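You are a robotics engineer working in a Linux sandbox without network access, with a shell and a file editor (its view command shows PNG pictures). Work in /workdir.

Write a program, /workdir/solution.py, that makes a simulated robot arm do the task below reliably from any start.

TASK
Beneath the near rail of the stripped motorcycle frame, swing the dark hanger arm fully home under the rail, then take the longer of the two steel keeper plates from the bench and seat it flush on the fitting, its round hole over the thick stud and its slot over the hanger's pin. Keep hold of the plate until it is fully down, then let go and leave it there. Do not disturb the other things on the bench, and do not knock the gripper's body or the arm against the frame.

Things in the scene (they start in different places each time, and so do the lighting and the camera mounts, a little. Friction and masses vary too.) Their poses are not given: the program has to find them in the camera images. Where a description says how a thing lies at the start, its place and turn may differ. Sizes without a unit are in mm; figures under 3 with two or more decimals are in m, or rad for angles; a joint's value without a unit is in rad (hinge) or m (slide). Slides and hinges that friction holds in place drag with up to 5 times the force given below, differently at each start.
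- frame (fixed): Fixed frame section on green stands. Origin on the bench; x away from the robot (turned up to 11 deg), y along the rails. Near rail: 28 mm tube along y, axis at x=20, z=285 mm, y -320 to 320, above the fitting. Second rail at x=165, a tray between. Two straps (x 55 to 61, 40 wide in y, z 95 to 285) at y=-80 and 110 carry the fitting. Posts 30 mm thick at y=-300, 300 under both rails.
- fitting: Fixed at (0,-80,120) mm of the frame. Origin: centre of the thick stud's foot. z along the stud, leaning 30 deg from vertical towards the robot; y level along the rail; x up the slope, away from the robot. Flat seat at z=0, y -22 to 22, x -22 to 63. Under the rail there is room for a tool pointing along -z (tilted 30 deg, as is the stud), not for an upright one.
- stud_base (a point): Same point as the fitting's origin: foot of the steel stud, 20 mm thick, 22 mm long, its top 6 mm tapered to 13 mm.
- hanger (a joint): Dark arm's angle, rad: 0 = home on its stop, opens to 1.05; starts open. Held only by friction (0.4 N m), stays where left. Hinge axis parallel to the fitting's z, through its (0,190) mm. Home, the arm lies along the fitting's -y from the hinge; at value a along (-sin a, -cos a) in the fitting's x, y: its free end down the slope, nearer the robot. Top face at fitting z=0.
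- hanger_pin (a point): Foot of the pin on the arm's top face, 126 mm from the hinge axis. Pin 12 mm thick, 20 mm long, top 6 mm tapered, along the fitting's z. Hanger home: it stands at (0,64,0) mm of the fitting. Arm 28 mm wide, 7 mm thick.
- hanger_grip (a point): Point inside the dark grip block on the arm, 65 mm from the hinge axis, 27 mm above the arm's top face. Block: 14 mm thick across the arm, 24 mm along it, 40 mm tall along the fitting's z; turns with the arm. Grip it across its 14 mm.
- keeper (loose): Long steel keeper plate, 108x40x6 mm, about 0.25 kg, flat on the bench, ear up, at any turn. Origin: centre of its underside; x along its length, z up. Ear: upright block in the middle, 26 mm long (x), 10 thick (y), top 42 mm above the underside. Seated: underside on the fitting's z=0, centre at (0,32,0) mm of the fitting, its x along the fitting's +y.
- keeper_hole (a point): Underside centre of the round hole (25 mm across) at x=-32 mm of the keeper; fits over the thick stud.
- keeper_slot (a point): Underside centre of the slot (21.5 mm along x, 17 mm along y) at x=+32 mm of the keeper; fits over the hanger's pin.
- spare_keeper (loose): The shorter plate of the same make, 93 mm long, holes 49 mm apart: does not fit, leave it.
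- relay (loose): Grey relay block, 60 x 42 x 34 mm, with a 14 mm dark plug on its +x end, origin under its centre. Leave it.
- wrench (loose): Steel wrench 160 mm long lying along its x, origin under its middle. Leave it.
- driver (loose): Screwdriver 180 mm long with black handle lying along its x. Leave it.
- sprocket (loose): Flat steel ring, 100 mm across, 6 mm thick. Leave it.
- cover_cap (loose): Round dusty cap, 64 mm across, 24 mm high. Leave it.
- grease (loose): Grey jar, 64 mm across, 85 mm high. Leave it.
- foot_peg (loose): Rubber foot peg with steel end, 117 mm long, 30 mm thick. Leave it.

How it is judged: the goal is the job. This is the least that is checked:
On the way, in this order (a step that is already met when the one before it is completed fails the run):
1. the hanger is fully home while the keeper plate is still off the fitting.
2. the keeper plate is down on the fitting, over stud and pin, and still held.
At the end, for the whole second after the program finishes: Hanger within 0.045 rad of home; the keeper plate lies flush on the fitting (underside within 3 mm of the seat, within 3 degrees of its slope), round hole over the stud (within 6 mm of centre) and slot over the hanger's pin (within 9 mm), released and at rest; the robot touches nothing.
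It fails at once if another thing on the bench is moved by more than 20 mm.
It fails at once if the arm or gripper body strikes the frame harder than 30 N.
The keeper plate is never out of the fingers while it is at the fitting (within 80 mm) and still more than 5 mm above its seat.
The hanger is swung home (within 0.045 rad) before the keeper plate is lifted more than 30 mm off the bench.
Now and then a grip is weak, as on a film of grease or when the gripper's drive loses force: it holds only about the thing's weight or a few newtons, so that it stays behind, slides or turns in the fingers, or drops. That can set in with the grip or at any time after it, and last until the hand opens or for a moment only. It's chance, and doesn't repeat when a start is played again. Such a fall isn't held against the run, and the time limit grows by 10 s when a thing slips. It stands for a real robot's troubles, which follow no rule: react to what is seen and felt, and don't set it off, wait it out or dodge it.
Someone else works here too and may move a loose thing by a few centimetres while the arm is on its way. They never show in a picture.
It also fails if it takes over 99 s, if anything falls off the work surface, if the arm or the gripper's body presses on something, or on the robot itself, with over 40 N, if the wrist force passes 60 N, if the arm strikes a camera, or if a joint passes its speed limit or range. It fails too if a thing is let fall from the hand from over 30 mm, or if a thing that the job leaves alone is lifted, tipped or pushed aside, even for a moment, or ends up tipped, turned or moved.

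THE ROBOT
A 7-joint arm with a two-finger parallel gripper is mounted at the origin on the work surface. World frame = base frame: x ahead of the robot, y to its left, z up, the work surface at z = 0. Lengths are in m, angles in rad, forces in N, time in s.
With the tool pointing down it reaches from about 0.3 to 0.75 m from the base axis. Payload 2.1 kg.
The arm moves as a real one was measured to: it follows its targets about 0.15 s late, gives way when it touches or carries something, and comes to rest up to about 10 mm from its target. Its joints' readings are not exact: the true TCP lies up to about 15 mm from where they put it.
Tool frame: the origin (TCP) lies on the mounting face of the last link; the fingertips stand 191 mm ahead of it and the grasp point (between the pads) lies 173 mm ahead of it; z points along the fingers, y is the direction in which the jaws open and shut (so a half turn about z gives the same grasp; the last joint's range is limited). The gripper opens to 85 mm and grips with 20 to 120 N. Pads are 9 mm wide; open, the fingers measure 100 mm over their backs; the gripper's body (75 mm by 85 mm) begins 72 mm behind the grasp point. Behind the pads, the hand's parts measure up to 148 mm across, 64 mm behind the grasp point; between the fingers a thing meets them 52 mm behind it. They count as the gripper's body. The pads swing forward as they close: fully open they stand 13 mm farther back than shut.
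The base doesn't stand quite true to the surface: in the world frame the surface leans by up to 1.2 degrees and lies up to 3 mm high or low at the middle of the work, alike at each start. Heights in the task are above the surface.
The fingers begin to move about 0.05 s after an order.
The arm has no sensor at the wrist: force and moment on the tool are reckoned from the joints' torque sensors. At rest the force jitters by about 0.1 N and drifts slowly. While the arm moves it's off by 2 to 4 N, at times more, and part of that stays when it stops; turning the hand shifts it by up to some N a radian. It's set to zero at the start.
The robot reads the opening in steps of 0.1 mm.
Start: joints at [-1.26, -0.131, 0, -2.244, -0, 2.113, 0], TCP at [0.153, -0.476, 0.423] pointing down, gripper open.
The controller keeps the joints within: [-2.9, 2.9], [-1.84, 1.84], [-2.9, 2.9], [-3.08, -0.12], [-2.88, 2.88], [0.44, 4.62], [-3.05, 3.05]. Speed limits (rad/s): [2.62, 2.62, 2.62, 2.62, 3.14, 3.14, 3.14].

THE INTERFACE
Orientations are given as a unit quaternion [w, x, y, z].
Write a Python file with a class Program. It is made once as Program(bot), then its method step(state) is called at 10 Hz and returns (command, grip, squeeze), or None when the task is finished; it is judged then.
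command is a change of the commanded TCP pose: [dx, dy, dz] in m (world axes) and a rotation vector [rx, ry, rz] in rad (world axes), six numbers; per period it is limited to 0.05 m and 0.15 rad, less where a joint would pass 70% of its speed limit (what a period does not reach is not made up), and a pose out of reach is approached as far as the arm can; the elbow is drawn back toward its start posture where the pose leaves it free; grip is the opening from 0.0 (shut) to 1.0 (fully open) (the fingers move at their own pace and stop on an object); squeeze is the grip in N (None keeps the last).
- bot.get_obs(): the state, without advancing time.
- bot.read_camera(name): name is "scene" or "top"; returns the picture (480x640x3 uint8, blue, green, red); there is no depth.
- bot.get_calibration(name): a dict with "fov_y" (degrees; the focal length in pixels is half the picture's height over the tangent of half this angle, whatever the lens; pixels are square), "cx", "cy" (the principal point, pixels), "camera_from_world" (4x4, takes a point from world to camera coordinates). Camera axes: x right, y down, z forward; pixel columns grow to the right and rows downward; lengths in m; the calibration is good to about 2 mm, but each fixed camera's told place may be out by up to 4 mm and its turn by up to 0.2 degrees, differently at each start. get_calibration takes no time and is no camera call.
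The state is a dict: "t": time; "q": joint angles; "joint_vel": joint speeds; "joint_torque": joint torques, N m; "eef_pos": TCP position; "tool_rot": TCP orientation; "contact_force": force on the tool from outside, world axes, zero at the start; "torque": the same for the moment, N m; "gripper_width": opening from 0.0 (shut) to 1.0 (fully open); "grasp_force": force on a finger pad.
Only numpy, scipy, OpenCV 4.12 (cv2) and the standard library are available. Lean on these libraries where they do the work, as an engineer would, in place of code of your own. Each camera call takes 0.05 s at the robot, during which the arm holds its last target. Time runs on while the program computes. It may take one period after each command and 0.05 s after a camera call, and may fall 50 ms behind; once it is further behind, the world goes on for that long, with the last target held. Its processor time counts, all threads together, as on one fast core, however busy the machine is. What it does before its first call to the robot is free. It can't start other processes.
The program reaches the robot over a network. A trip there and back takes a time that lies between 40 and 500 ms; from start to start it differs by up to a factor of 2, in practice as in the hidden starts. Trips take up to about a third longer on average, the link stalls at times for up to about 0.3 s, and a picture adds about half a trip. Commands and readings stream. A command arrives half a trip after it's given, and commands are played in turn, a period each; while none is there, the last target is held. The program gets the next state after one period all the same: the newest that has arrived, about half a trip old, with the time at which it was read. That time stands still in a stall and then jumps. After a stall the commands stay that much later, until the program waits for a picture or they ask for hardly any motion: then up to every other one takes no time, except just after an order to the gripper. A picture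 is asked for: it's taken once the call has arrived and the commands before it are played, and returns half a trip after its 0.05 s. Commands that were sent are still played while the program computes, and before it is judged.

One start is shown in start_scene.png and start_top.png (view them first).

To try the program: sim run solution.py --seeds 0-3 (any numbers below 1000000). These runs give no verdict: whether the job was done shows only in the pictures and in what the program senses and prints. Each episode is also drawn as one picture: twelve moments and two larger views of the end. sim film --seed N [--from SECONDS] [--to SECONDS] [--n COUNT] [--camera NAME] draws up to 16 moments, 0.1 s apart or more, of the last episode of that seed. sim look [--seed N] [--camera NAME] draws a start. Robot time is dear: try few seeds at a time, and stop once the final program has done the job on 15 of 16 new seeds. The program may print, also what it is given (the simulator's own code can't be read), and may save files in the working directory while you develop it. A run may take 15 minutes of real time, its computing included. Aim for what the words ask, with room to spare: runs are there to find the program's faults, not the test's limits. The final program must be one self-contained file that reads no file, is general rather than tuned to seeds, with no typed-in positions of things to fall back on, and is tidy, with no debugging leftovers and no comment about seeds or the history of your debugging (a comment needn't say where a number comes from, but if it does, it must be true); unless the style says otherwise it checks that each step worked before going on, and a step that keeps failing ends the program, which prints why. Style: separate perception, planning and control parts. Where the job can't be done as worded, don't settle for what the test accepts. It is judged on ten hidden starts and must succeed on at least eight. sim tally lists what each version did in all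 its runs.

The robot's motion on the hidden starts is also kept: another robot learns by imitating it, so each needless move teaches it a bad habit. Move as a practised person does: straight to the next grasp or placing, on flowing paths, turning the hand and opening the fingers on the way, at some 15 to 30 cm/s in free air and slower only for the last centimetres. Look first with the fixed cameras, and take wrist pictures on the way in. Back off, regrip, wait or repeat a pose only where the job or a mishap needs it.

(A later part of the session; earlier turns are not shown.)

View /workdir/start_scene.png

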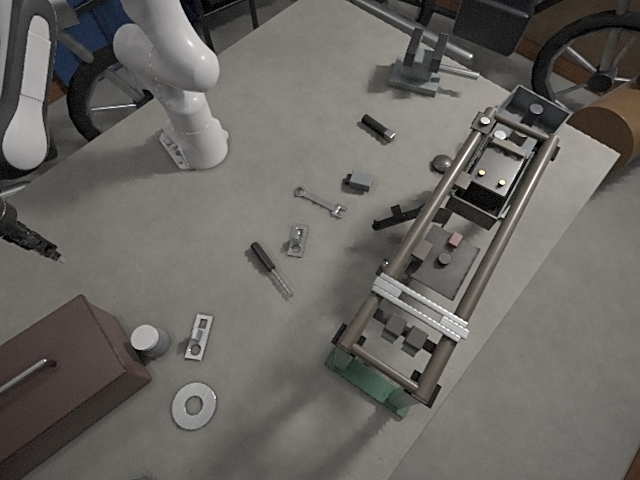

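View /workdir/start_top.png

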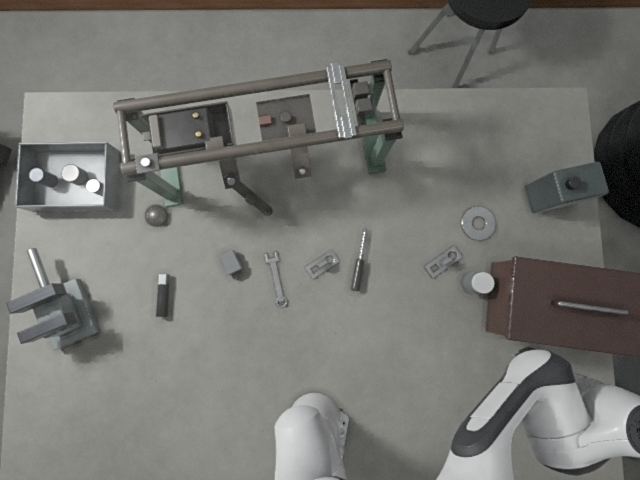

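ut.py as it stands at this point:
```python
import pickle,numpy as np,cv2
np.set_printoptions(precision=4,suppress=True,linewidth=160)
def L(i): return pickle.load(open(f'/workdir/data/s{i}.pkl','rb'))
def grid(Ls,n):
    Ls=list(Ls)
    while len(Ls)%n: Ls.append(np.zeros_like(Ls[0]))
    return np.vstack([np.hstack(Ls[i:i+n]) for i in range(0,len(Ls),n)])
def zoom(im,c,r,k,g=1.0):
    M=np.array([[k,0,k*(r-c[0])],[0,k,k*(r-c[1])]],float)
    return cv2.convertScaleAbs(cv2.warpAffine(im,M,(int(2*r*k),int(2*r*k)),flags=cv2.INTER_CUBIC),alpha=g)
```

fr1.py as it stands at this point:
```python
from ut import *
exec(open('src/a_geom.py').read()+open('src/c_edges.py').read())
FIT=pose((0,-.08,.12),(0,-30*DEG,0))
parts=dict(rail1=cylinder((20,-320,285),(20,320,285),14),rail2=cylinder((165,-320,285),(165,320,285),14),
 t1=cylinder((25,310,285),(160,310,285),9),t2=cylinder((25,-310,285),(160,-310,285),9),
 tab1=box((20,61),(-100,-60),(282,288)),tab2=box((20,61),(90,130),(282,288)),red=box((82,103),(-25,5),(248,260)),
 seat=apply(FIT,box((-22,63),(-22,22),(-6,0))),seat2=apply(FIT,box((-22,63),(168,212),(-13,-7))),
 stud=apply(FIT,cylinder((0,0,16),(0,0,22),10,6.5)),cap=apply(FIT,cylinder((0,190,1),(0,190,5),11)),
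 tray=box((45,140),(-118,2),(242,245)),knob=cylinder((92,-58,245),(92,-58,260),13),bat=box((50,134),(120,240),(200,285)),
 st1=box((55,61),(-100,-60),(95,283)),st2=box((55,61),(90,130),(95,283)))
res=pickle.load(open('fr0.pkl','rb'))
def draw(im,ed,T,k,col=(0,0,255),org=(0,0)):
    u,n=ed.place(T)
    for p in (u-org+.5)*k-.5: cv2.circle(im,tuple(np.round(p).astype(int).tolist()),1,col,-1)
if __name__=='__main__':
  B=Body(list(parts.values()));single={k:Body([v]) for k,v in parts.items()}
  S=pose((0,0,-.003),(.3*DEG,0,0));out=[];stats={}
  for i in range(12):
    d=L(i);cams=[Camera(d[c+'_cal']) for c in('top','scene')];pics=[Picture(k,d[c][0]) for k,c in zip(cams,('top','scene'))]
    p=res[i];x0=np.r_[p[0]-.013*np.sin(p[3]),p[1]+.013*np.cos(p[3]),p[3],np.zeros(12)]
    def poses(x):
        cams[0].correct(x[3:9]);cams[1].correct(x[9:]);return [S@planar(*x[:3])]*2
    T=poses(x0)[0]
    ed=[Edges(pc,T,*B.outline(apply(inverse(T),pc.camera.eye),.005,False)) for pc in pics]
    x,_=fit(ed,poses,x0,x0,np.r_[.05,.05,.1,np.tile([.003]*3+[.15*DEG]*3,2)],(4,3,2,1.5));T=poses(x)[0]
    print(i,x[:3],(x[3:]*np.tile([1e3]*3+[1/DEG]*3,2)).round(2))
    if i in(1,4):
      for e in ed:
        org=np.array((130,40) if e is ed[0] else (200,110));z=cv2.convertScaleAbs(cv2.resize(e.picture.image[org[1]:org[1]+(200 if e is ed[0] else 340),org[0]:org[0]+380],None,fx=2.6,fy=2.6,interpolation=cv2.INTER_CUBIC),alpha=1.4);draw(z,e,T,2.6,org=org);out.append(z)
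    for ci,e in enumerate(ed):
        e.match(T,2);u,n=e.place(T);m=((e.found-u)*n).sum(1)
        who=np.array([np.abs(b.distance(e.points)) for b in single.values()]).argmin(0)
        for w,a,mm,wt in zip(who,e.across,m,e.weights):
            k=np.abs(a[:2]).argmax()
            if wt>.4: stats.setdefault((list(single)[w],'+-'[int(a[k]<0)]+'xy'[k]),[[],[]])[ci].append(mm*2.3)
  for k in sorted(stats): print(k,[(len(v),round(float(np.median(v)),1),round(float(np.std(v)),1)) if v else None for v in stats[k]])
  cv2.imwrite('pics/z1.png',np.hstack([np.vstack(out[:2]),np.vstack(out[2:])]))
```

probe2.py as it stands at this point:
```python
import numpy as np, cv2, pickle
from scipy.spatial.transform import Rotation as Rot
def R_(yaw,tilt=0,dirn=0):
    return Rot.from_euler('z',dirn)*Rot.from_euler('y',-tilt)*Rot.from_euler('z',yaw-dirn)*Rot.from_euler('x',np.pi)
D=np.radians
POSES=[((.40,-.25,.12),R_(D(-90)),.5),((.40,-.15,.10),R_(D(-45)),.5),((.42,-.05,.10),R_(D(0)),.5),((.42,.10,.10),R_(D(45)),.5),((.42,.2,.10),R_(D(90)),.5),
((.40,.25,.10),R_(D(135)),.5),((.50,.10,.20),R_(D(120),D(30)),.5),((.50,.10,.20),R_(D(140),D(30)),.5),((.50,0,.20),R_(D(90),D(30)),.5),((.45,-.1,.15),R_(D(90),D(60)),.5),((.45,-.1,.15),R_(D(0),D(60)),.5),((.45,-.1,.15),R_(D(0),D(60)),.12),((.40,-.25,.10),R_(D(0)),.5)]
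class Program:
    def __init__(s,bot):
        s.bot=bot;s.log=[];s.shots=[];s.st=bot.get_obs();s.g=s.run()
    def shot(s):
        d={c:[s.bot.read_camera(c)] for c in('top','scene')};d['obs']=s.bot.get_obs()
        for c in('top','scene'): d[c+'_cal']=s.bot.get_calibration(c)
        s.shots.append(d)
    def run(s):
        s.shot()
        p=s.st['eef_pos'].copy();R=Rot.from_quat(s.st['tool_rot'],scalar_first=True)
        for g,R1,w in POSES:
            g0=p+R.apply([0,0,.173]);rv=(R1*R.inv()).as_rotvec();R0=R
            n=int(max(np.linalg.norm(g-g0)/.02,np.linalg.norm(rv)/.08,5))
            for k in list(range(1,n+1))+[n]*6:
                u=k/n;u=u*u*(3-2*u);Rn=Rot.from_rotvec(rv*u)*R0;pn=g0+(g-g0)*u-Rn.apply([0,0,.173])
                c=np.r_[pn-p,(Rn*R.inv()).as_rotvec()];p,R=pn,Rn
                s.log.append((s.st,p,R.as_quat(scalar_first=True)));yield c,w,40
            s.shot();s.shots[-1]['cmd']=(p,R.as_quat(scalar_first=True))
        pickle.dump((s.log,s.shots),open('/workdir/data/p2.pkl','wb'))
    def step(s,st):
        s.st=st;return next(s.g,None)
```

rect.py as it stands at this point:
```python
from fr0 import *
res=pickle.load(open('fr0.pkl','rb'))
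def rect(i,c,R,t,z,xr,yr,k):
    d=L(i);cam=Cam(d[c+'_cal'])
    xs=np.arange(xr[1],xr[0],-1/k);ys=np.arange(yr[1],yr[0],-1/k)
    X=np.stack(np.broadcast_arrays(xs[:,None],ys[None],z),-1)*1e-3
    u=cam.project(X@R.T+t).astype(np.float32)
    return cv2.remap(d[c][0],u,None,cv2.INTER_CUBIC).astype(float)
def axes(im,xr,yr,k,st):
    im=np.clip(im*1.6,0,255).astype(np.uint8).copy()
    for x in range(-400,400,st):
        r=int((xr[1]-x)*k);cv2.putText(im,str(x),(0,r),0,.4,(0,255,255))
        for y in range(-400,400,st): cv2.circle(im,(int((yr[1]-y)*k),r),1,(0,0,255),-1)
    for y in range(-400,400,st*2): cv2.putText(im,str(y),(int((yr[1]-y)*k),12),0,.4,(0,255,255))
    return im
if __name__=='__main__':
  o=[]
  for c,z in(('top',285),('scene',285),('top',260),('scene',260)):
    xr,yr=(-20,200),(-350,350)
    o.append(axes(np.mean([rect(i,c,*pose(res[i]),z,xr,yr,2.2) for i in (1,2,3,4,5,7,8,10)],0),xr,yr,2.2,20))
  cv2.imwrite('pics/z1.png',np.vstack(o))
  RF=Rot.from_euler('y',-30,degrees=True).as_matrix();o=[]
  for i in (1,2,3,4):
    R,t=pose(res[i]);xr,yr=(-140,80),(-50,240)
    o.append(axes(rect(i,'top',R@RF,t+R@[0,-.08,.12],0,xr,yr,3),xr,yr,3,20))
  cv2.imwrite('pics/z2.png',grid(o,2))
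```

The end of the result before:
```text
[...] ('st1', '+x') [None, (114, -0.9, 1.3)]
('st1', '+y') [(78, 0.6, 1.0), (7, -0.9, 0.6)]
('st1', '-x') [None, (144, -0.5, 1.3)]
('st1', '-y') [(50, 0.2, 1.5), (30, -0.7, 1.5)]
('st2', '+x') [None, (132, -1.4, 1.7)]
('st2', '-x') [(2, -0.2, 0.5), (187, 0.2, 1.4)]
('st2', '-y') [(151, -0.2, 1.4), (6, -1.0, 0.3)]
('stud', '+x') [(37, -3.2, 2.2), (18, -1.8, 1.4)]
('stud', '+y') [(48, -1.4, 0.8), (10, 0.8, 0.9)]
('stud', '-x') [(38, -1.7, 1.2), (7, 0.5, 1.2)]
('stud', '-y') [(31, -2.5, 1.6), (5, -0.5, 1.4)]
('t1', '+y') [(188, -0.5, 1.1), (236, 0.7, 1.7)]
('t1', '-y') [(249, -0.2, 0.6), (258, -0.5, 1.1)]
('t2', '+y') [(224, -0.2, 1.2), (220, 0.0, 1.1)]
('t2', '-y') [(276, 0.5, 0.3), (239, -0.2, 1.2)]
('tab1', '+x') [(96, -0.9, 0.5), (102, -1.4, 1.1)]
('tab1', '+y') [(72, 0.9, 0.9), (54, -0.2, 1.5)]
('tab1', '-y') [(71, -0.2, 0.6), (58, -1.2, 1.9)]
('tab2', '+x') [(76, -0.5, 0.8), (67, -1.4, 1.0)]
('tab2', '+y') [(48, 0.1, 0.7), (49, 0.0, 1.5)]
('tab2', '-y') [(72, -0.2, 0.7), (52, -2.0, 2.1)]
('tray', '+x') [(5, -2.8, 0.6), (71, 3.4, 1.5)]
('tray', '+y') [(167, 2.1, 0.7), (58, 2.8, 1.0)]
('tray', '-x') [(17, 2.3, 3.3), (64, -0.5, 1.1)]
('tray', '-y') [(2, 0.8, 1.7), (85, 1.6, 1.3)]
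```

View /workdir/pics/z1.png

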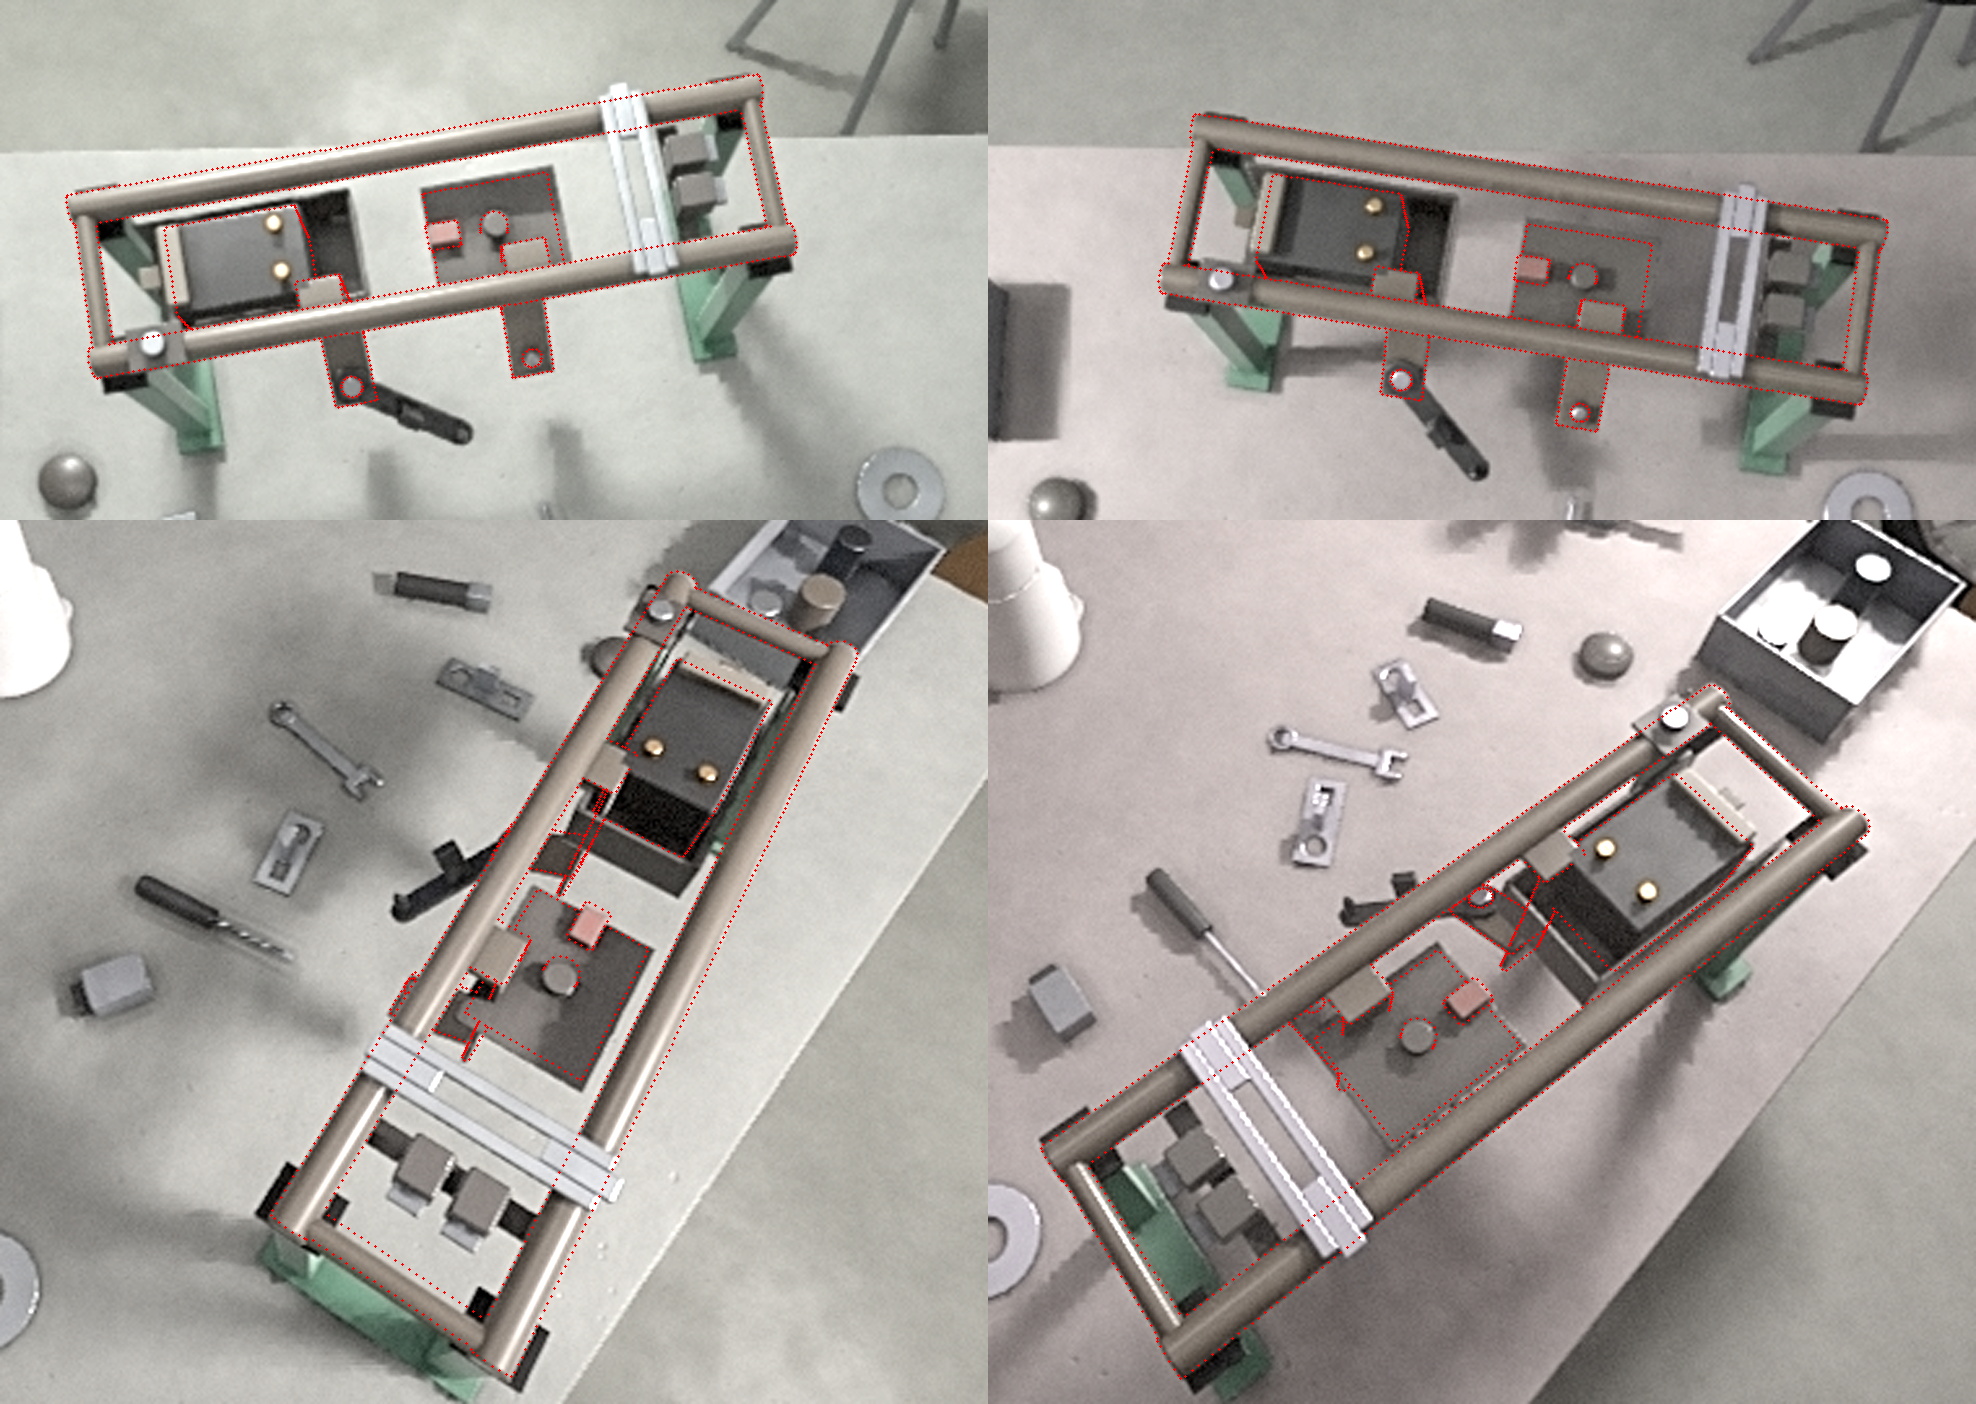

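```bash
cd /workdir; cat > h0.py <<'E'
from ut import *
exec(open('src/a_geom.py').read()+open('src/c_edges.py').read())
log,shots=pickle.load(open('data/p2.pkl','rb'))
DH=[(0,.333,0),(0,0,-90),(0,.316,90),(.0825,0,90),(-.0825,.384,-90),(0,0,90),(.088,0,90)]
def links(q):
    T=np.eye(4);o=[]
    for (a,d,al),t in zip(DH,q):
        T=T@pose((a,0,0),(al*DEG,0,0))@pose((0,0,d),(0,0,t));o.append(T)
    return o+[T@pose((0,0,.107))]
def tcp(ob): return pose(ob['eef_pos'],Rotation.from_quat(ob['tool_rot'],scalar_first=True).as_rotvec())
def rect(im,cam,T,ax,ar,br,k):
    a=np.arange(*ar,1/k);b=np.arange(*br,1/k);X=np.zeros((len(b),len(a),3));X[...,ax[0]]=a[None];X[...,ax[1]]=b[:,None]
    o=cv2.convertScaleAbs(cv2.remap(im,cam.project(apply(T,X*MM)).astype(np.float32),None,cv2.INTER_CUBIC),alpha=1.7)
    for x in range(-200,300,20):
        cv2.putText(o,str(x),(int((x-ar[0])*k),10),0,.35,(0,255,255));cv2.putText(o,str(x),(0,int((x-br[0])*k)),0,.35,(0,255,255))
        for y in range(-200,300,20): cv2.circle(o,(int((x-ar[0])*k),int((y-br[0])*k)),1,(0,0,255),-1)
    return o
if __name__=='__main__':
  for d in shots[:3]: print(inverse(links(d['obs']['q'])[-1])@tcp(d['obs']))
  o=[]
  for i,c,ax in((11,'scene',(1,2)),(12,'scene',(1,2)),(8,'scene',(1,2)),(11,'top',(1,2)),(10,'top',(0,2)),(0,'scene',(0,2))):
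    d=shots[i];cam=Camera(d[c+'_cal']);T=tcp(d['obs']);print(i,unit(apply(inverse(T),cam.eye)-(0,0,.1)))
    o.append(rect(d[c][0],cam,T,ax,(-100,100),(-60,210),3.2))
  cv2.imwrite('pics/z1.png',grid(o,3))
  o=[]
  for i in (2,3,4,5,7,9):
    d=shots[i];T=links(d['obs']['q'])[6]@pose((0,0,0),(0,0,-d['obs']['q'][6]))@pose((0,0,-.08))
    o.append(rect(d['top'][0],Camera(d['top_cal']),T,(0,1),(-160,100),(-120,120),2.4))
  cv2.imwrite('pics/z2.png',grid(o,3))
E
python3 h0.py
```

View /workdir/pics/z1.png

View /workdir/pics/z2.png

```text
[[ 1.  0.  0.  0.]
 [-0.  1. -0. -0.]
 [-0.  0.  1.  0.]
 [ 0.  0.  0.  1.]]
[[ 1.  0. -0. -0.]
 [-0.  1. -0. -0.]
 [ 0.  0.  1.  0.]
 [ 0.  0.  0.  1.]]
[[ 1.  0. -0. -0.]
 [ 0.  1. -0. -0.]
 [ 0.  0.  1.  0.]
 [ 0.  0.  0.  1.]]
11 [ 0.948   0.2967 -0.1152]
12 [ 0.948   0.2967 -0.1151]
8 [-0.8528  0.1109 -0.5104]
11 [ 0.821  -0.108  -0.5606]
10 [ 0.0578  0.7526 -0.6559]
0 [ 0.0713 -0.7083 -0.7023]
```

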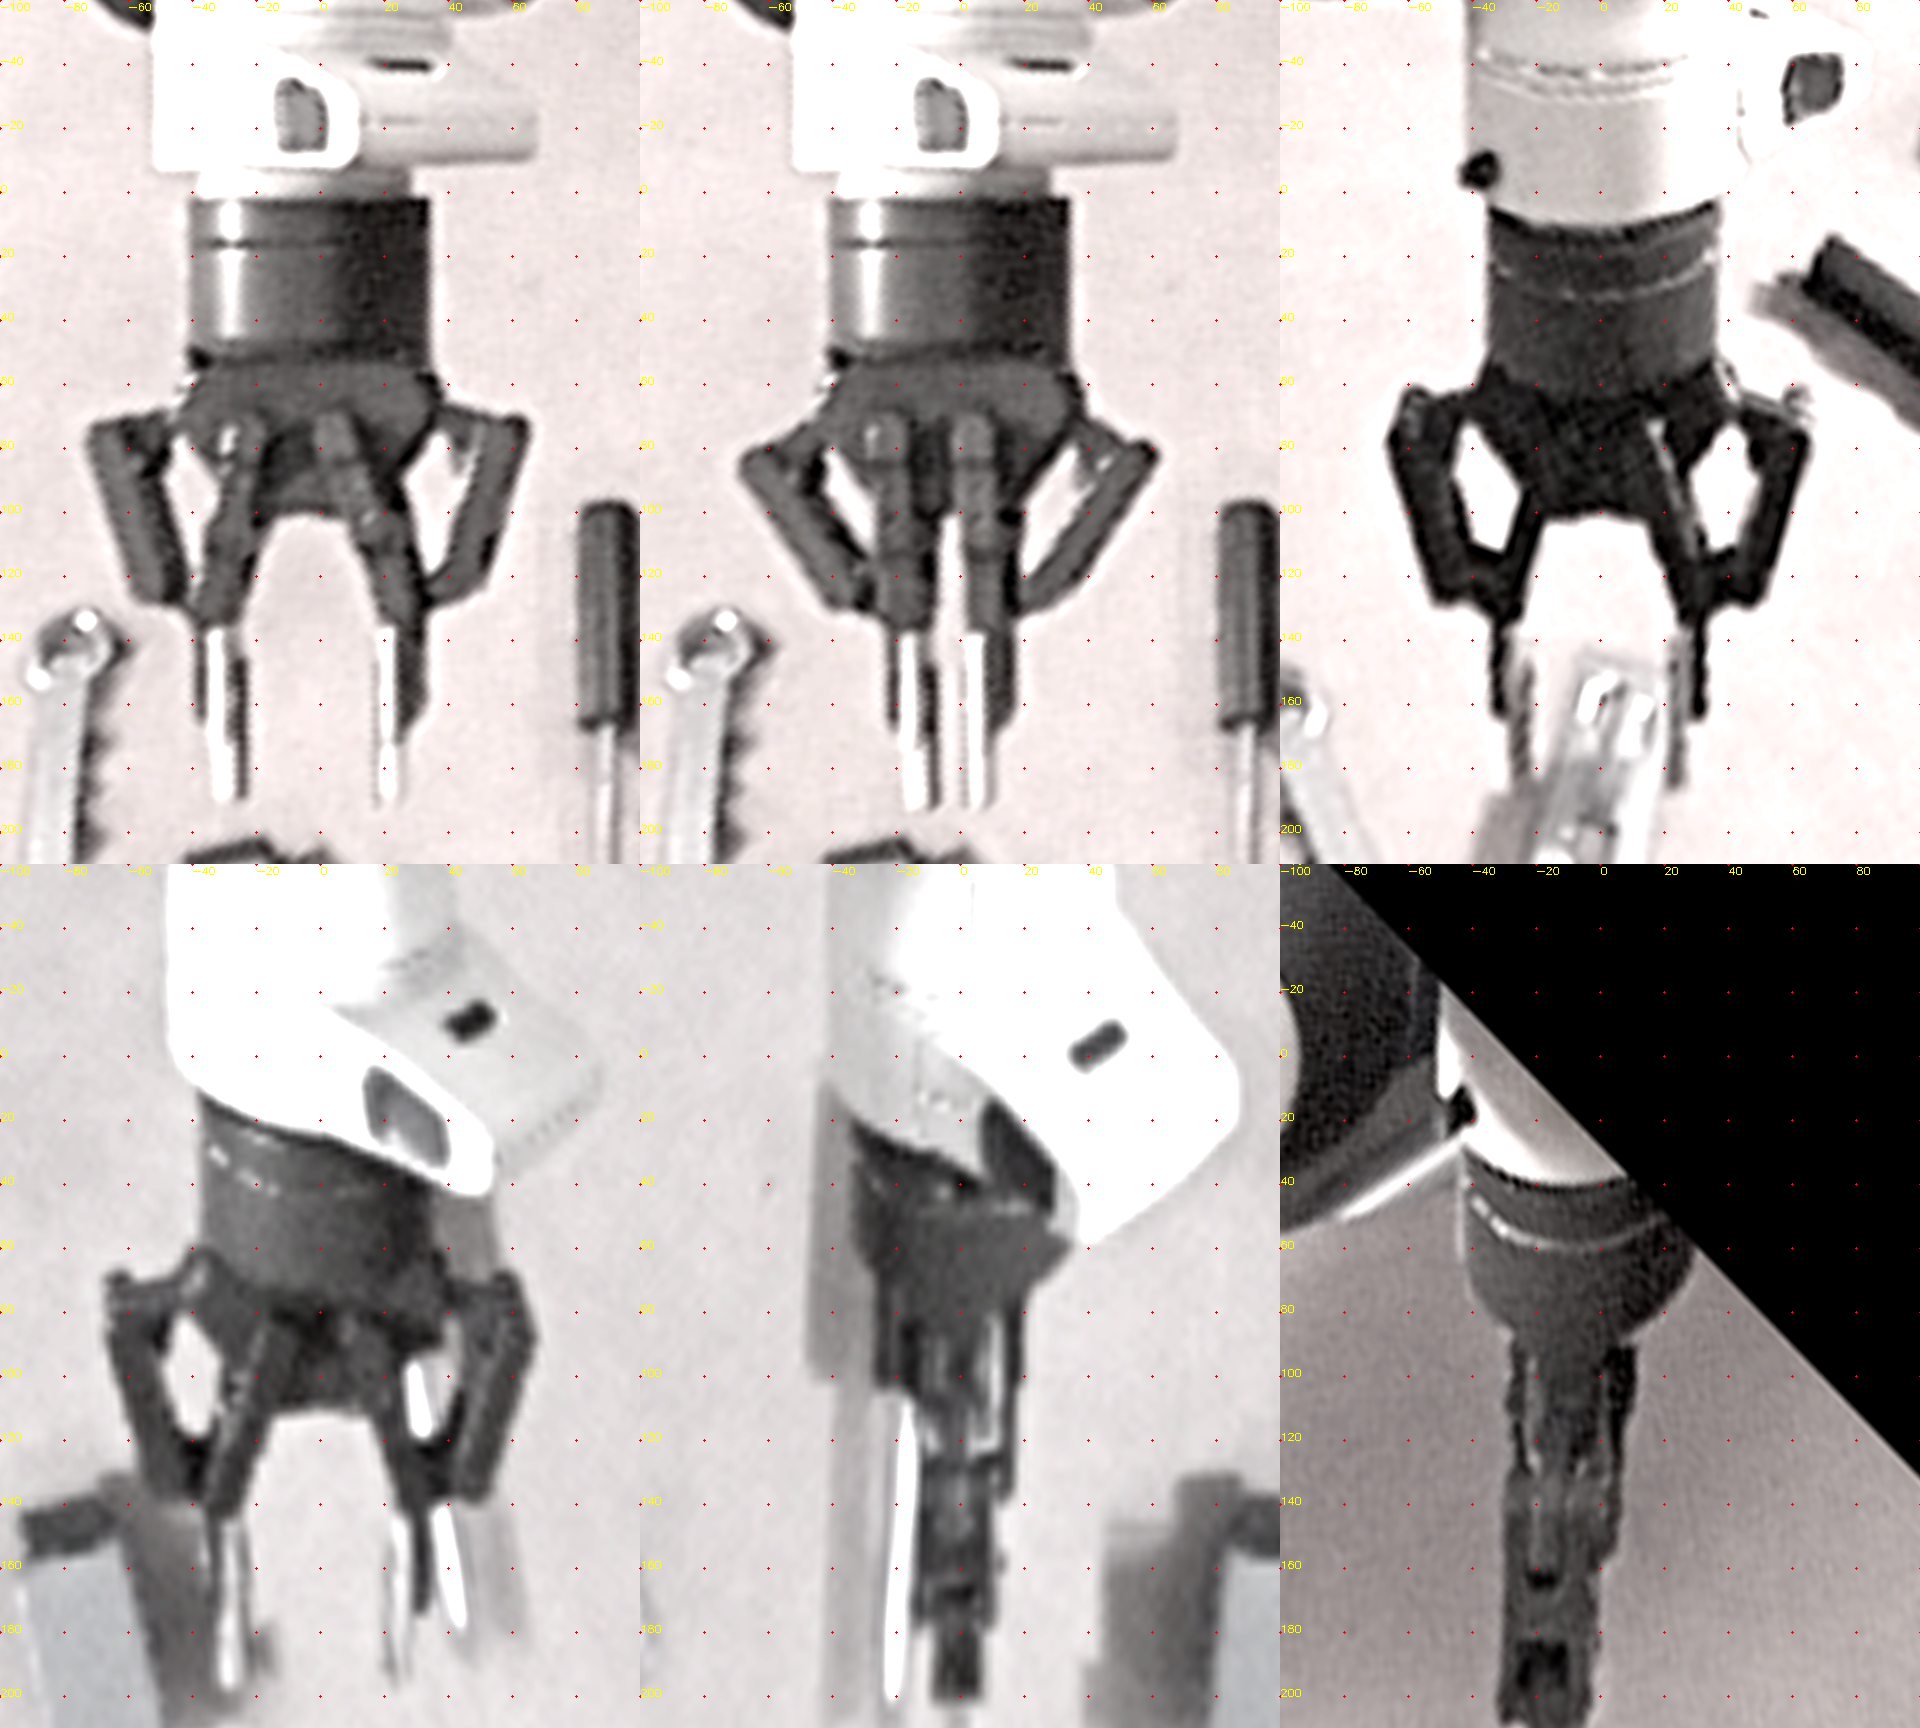

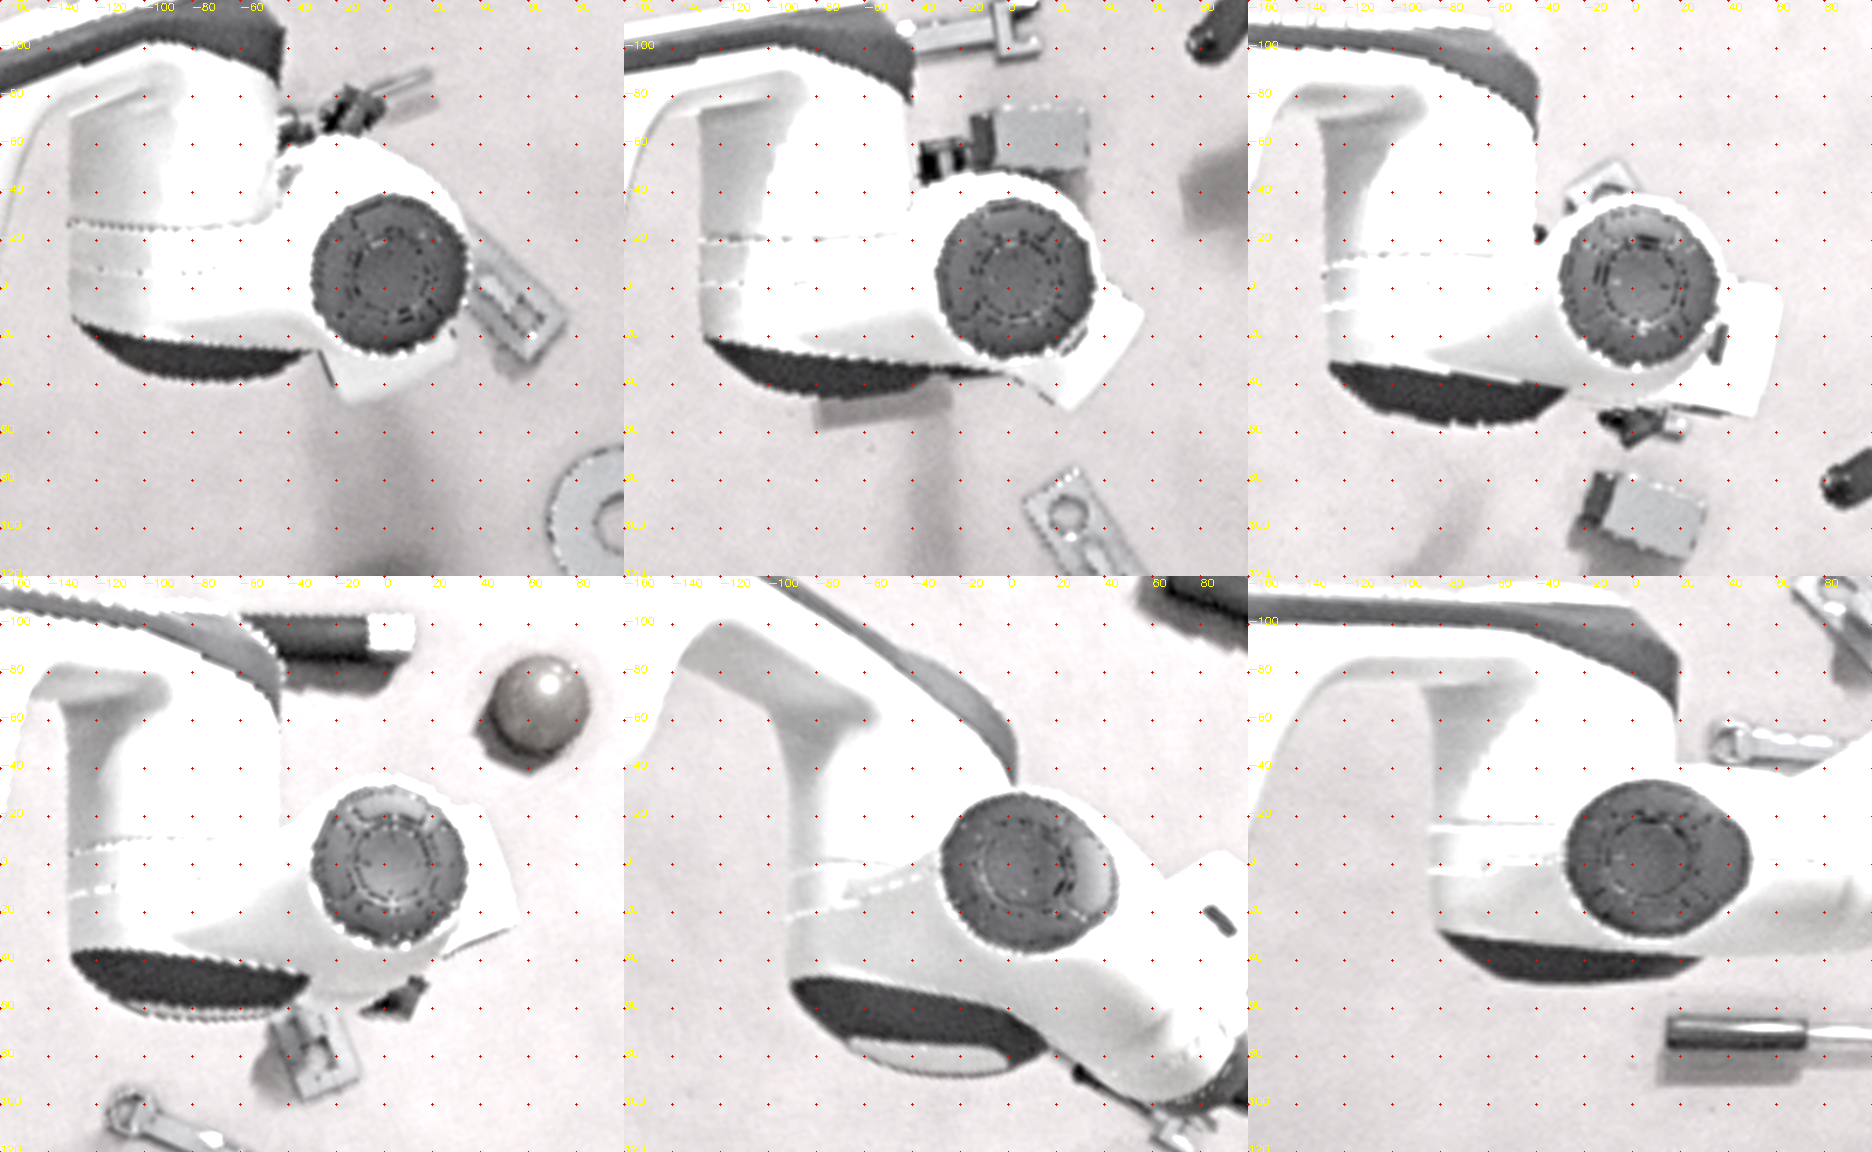

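```bash
cd /workdir; cat > h1.py <<'E'
from h0 import *
import fr1
names='R zb hy hz hy2 hz2 hx ix ir iy0 iz0 iy1 iz1 ey ez ey_c ez_c oy oz orr ox dr dx fy0 fy1 fz fx cx cz cr ct tr tz'.split()
P0=dict(zip(names,[37.5,52,38,75,20,100,17,19,5.5,13,76,9,130,61,76,58,84,26,123,6.5,7,5,8,6,11.5,165,11,1,-72,32,10,22,-82]))
def bar(a,b,r,hx): return np.concatenate([ring((x,*p),r,0,8) for p in(a,b) for x in(-hx,hx)])
def hand(w,p):
    g=type('o',(),p);h=w/2;s=(42.5-w)/32.2;dz=2*s;e=(g.ey+(g.ey_c-g.ey)*s,g.ez+(g.ez_c-g.ez)*s)
    f=[bar((g.iy0,g.iz0),(h+g.iy1,g.iz1+dz),g.ir,g.ix),bar((31,67),e,g.dr,g.dx),bar(e,(h+g.oy,g.oz+dz),g.orr,g.ox),
       bar((h+g.oy,g.oz+dz),(h+g.iy1,g.oz+dz+4),5,g.ox),box((-g.fx,g.fx),(h+g.fy0,h+g.fy1),(128,g.fz+dz))]
    return [cylinder((0,0,0),(0,0,g.zb),g.R),np.r_[box((-g.hx,g.hx),(-g.hy,g.hy),(50,g.hz)),box((-g.hx,g.hx),(-g.hy2,g.hy2),(g.hz2,))]]+f+[k*(1,-1,1) for k in f]
def tips(w): return [box((-7,7),(s*w/2,s*(w/2+7)),(136,190)) for s in(1,-1)]
def cap(p):
    g=type('o',(),p);return [np.r_[apply(pose((g.cx*MM,0,g.cz*MM),(0,-g.ct*DEG,0)),ring((0,0,0),g.cr,2,24)),ring((0,0,g.tz),g.tr)]]
L7=Body([cylinder((0,0,-55),(0,0,0),44),apply(planar(0,0,45*DEG),box((0,88),(-32,32),(-55,-7)))])
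L6=Body([cylinder((0,0,-60),(0,0,55),44),cylinder((-88,-110,0),(-88,52,0),48),box((-88,0),(-40,45),(-45,45))])
def frames(q):
    l=links(q);return l[7],l[6]@pose((0,0,0),(0,0,-q[6]))
def sd(hulls,u):
    o=[]
    for h in hulls:
        h=cv2.convexHull(h.astype(np.float32),returnPoints=False)[:,0].tolist(),h
        v=h[1][h[0]];n=unit(np.roll(v,-1,0)-v)[:,::-1]*(1,-1);o.append((u@n.T-(v*n).sum(1)).max(1))
    return np.min(o,0)
if __name__=='__main__':
  cams=[Camera(shots[0][c+'_cal']) for c in('top','scene')]
  cams[0].correct(np.array([-0.52,-1.74,-1.03,0.09,0,-0.05])*([MM]*3+[DEG]*3));cams[1].correct(np.array([-1.53,-0.06,1.52,0.14,0.08,-0.02])*([MM]*3+[DEG]*3))
  x=np.r_[np.zeros(7),[P0[n] for n in names]];x0=x.copy()
  for it,reach in enumerate((5,3,2,2,1.5)):
    p=dict(zip(names,x[7:]));obs=[];out=[]
    for d in shots[1:]:
      w=d['obs']['gripper_width']*85;T,W=frames(d['obs']['q']+x[:7]*DEG)
      for cam,c in zip(cams,('top','scene')):
        pc=Picture(cam,d[c][0]);e=Edges(pc,T,*Body(hand(w,p)).outline(apply(inverse(T),cam.eye),.004,True),[(L7,T),(L6,W),(Body(tips(w)),T)],dark=True,contrast=10)
        e2=Edges(pc,W,*Body(cap(p)).outline(apply(inverse(W),cam.eye),.004,True),dark=True,contrast=10)
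        for k,(ee,TT) in enumerate(((e,T),(e2,W))):
            if len(ee): ee.match(TT,reach);obs.append((d['obs']['q'],w,cam,k,ee))
        org=(cam.project(apply(T,(0,0,.04)))-70).astype(int);z=cv2.convertScaleAbs(cv2.resize(cv2.getRectSubPix(d[c][0],(140,140),tuple(org+69.5)),None,fx=2.8,fy=2.8,interpolation=cv2.INTER_CUBIC),alpha=1.4)
        fr1.draw(z,e,T,2.8,org=org);fr1.draw(z,e2,W,2.8,org=org);out.append(z)
    def res(x):
        p=dict(zip(names,x[7:]));r=[];H={};C=cap(p)
        for q,w,cam,k,e in obs:
            T=frames(q+x[:7]*DEG)[k];w=round(w)if w<20 else 42.5
            if w not in H:H[w]=hand(w,p)
            m=sd([cam.project(apply(T,s)) for s in(C if k else H[w])],e.found);r.append(e.weights*np.sign(m)*.7*np.sqrt(np.log1p((m/.7)**2)))
        return np.concatenate(r+[x[:7]/.5,(x[7:]-x0[7:])/(4 if it else .3)])
    from scipy.optimize import approx_fprime
    r=least_squares(res,x,jac=lambda x:approx_fprime(x,res,.02),max_nfev=5);x=r.x;print(x[:7],np.sqrt(np.mean(r.fun**2)))
  print({n:round(float(v),1) for n,v in zip(names,x[7:])});pickle.dump(dict(zip(names,x[7:])),open('hp.pkl','wb'))
  for d in shots: q=d['obs']['q'];print(difference(links(q+x[:7]*DEG)[-1]@pose((0,0,.173)),links(q)[-1]@pose((0,0,.173)))*([1e3]*3+[1/DEG]*3))
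  cv2.imwrite('pics/z1.png',grid(out[:20],5))
E
time python3 h1.py
```

View /workdir/pics/z1.png

```text
[-0.0704  0.1062  0.6655 -0.1587  0.7611 -0.3411 -0.9796] 0.46062342881595775
[-0.3846  0.0153  1.0264 -0.15    0.8763 -0.4417 -0.5215] 0.3138394134934818
[-0.3495  0.0196  0.999  -0.1546  0.8881 -0.4518 -0.4788] 0.2835615799064094
[-0.3649  0.0168  1.0143 -0.147   0.9038 -0.4626 -0.4808] 0.28239091315479103
[-0.3083  0.0226  0.9587 -0.1542  0.9176 -0.4511 -0.4569] 0.24701854441269377
{'R': 36.1, 'zb': 46.1, 'hy': 33.8, 'hz': 75.0, 'hy2': 19.0, 'hz2': 95.5, 'hx': 16.4, 'ix': 11.3, 'ir': 5.9, 'iy0': 13.1, 'iz0': 75.9, 'iy1': 8.3, 'iz1': 127.6, 'ey': 60.7, 'ez': 76.1, 'ey_c': 57.1, 'ez_c': 84.0, 'oy': 26.1, 'oz': 121.2, 'orr': 5.6, 'ox': 11.5, 'dr': 3.9, 'dx': 5.9, 'fy0': 6.8, 'fy1': 13.0, 'fz': 163.8, 'fx': 7.5, 'cx': 0.3, 'cz': -71.6, 'cr': 34.0, 'ct': 11.6, 'tr': 20.2, 'tz': -75.3}
[ 7.0691  5.8364 -2.1018  0.8013 -0.4363  0.6266]
[ 0.5351  7.9627 -1.886   0.8205  0.2236  0.3963]
[-1.5101  7.0303 -1.8483  0.6684  0.4249  0.3398]
[-3.1522  6.3544 -1.8534  0.5345  0.5736  0.3372]
[-5.1414  4.9168 -1.9166  0.3034  0.7237  0.3397]
[-6.3148  4.4172 -1.85    0.2191  0.7956  0.3598]
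[-6.8353  3.7827 -1.8479  0.139   0.8219  0.3623]
[-3.3886  2.9667 -3.0952 -0.1293  0.621   0.1799]
[-3.3266  2.9288 -3.0456 -0.1376  0.6139  0.1719]
[-2.8804  3.903  -3.0985  0.0549  0.6234  0.2691]
[-1.1655  1.4402 -3.3112 -0.1978  0.5786 -0.037 ]
[-0.3342  1.4431 -3.1644 -0.2388  0.4857 -0.0888]
[-0.3341  1.443  -3.1644 -0.2388  0.4857 -0.0888]
[ 5.0388  5.9929 -1.2104  0.3414 -0.5719  0.1705]

real	0m24.335s
user	0m31.228s
sys	0m0.131s
```

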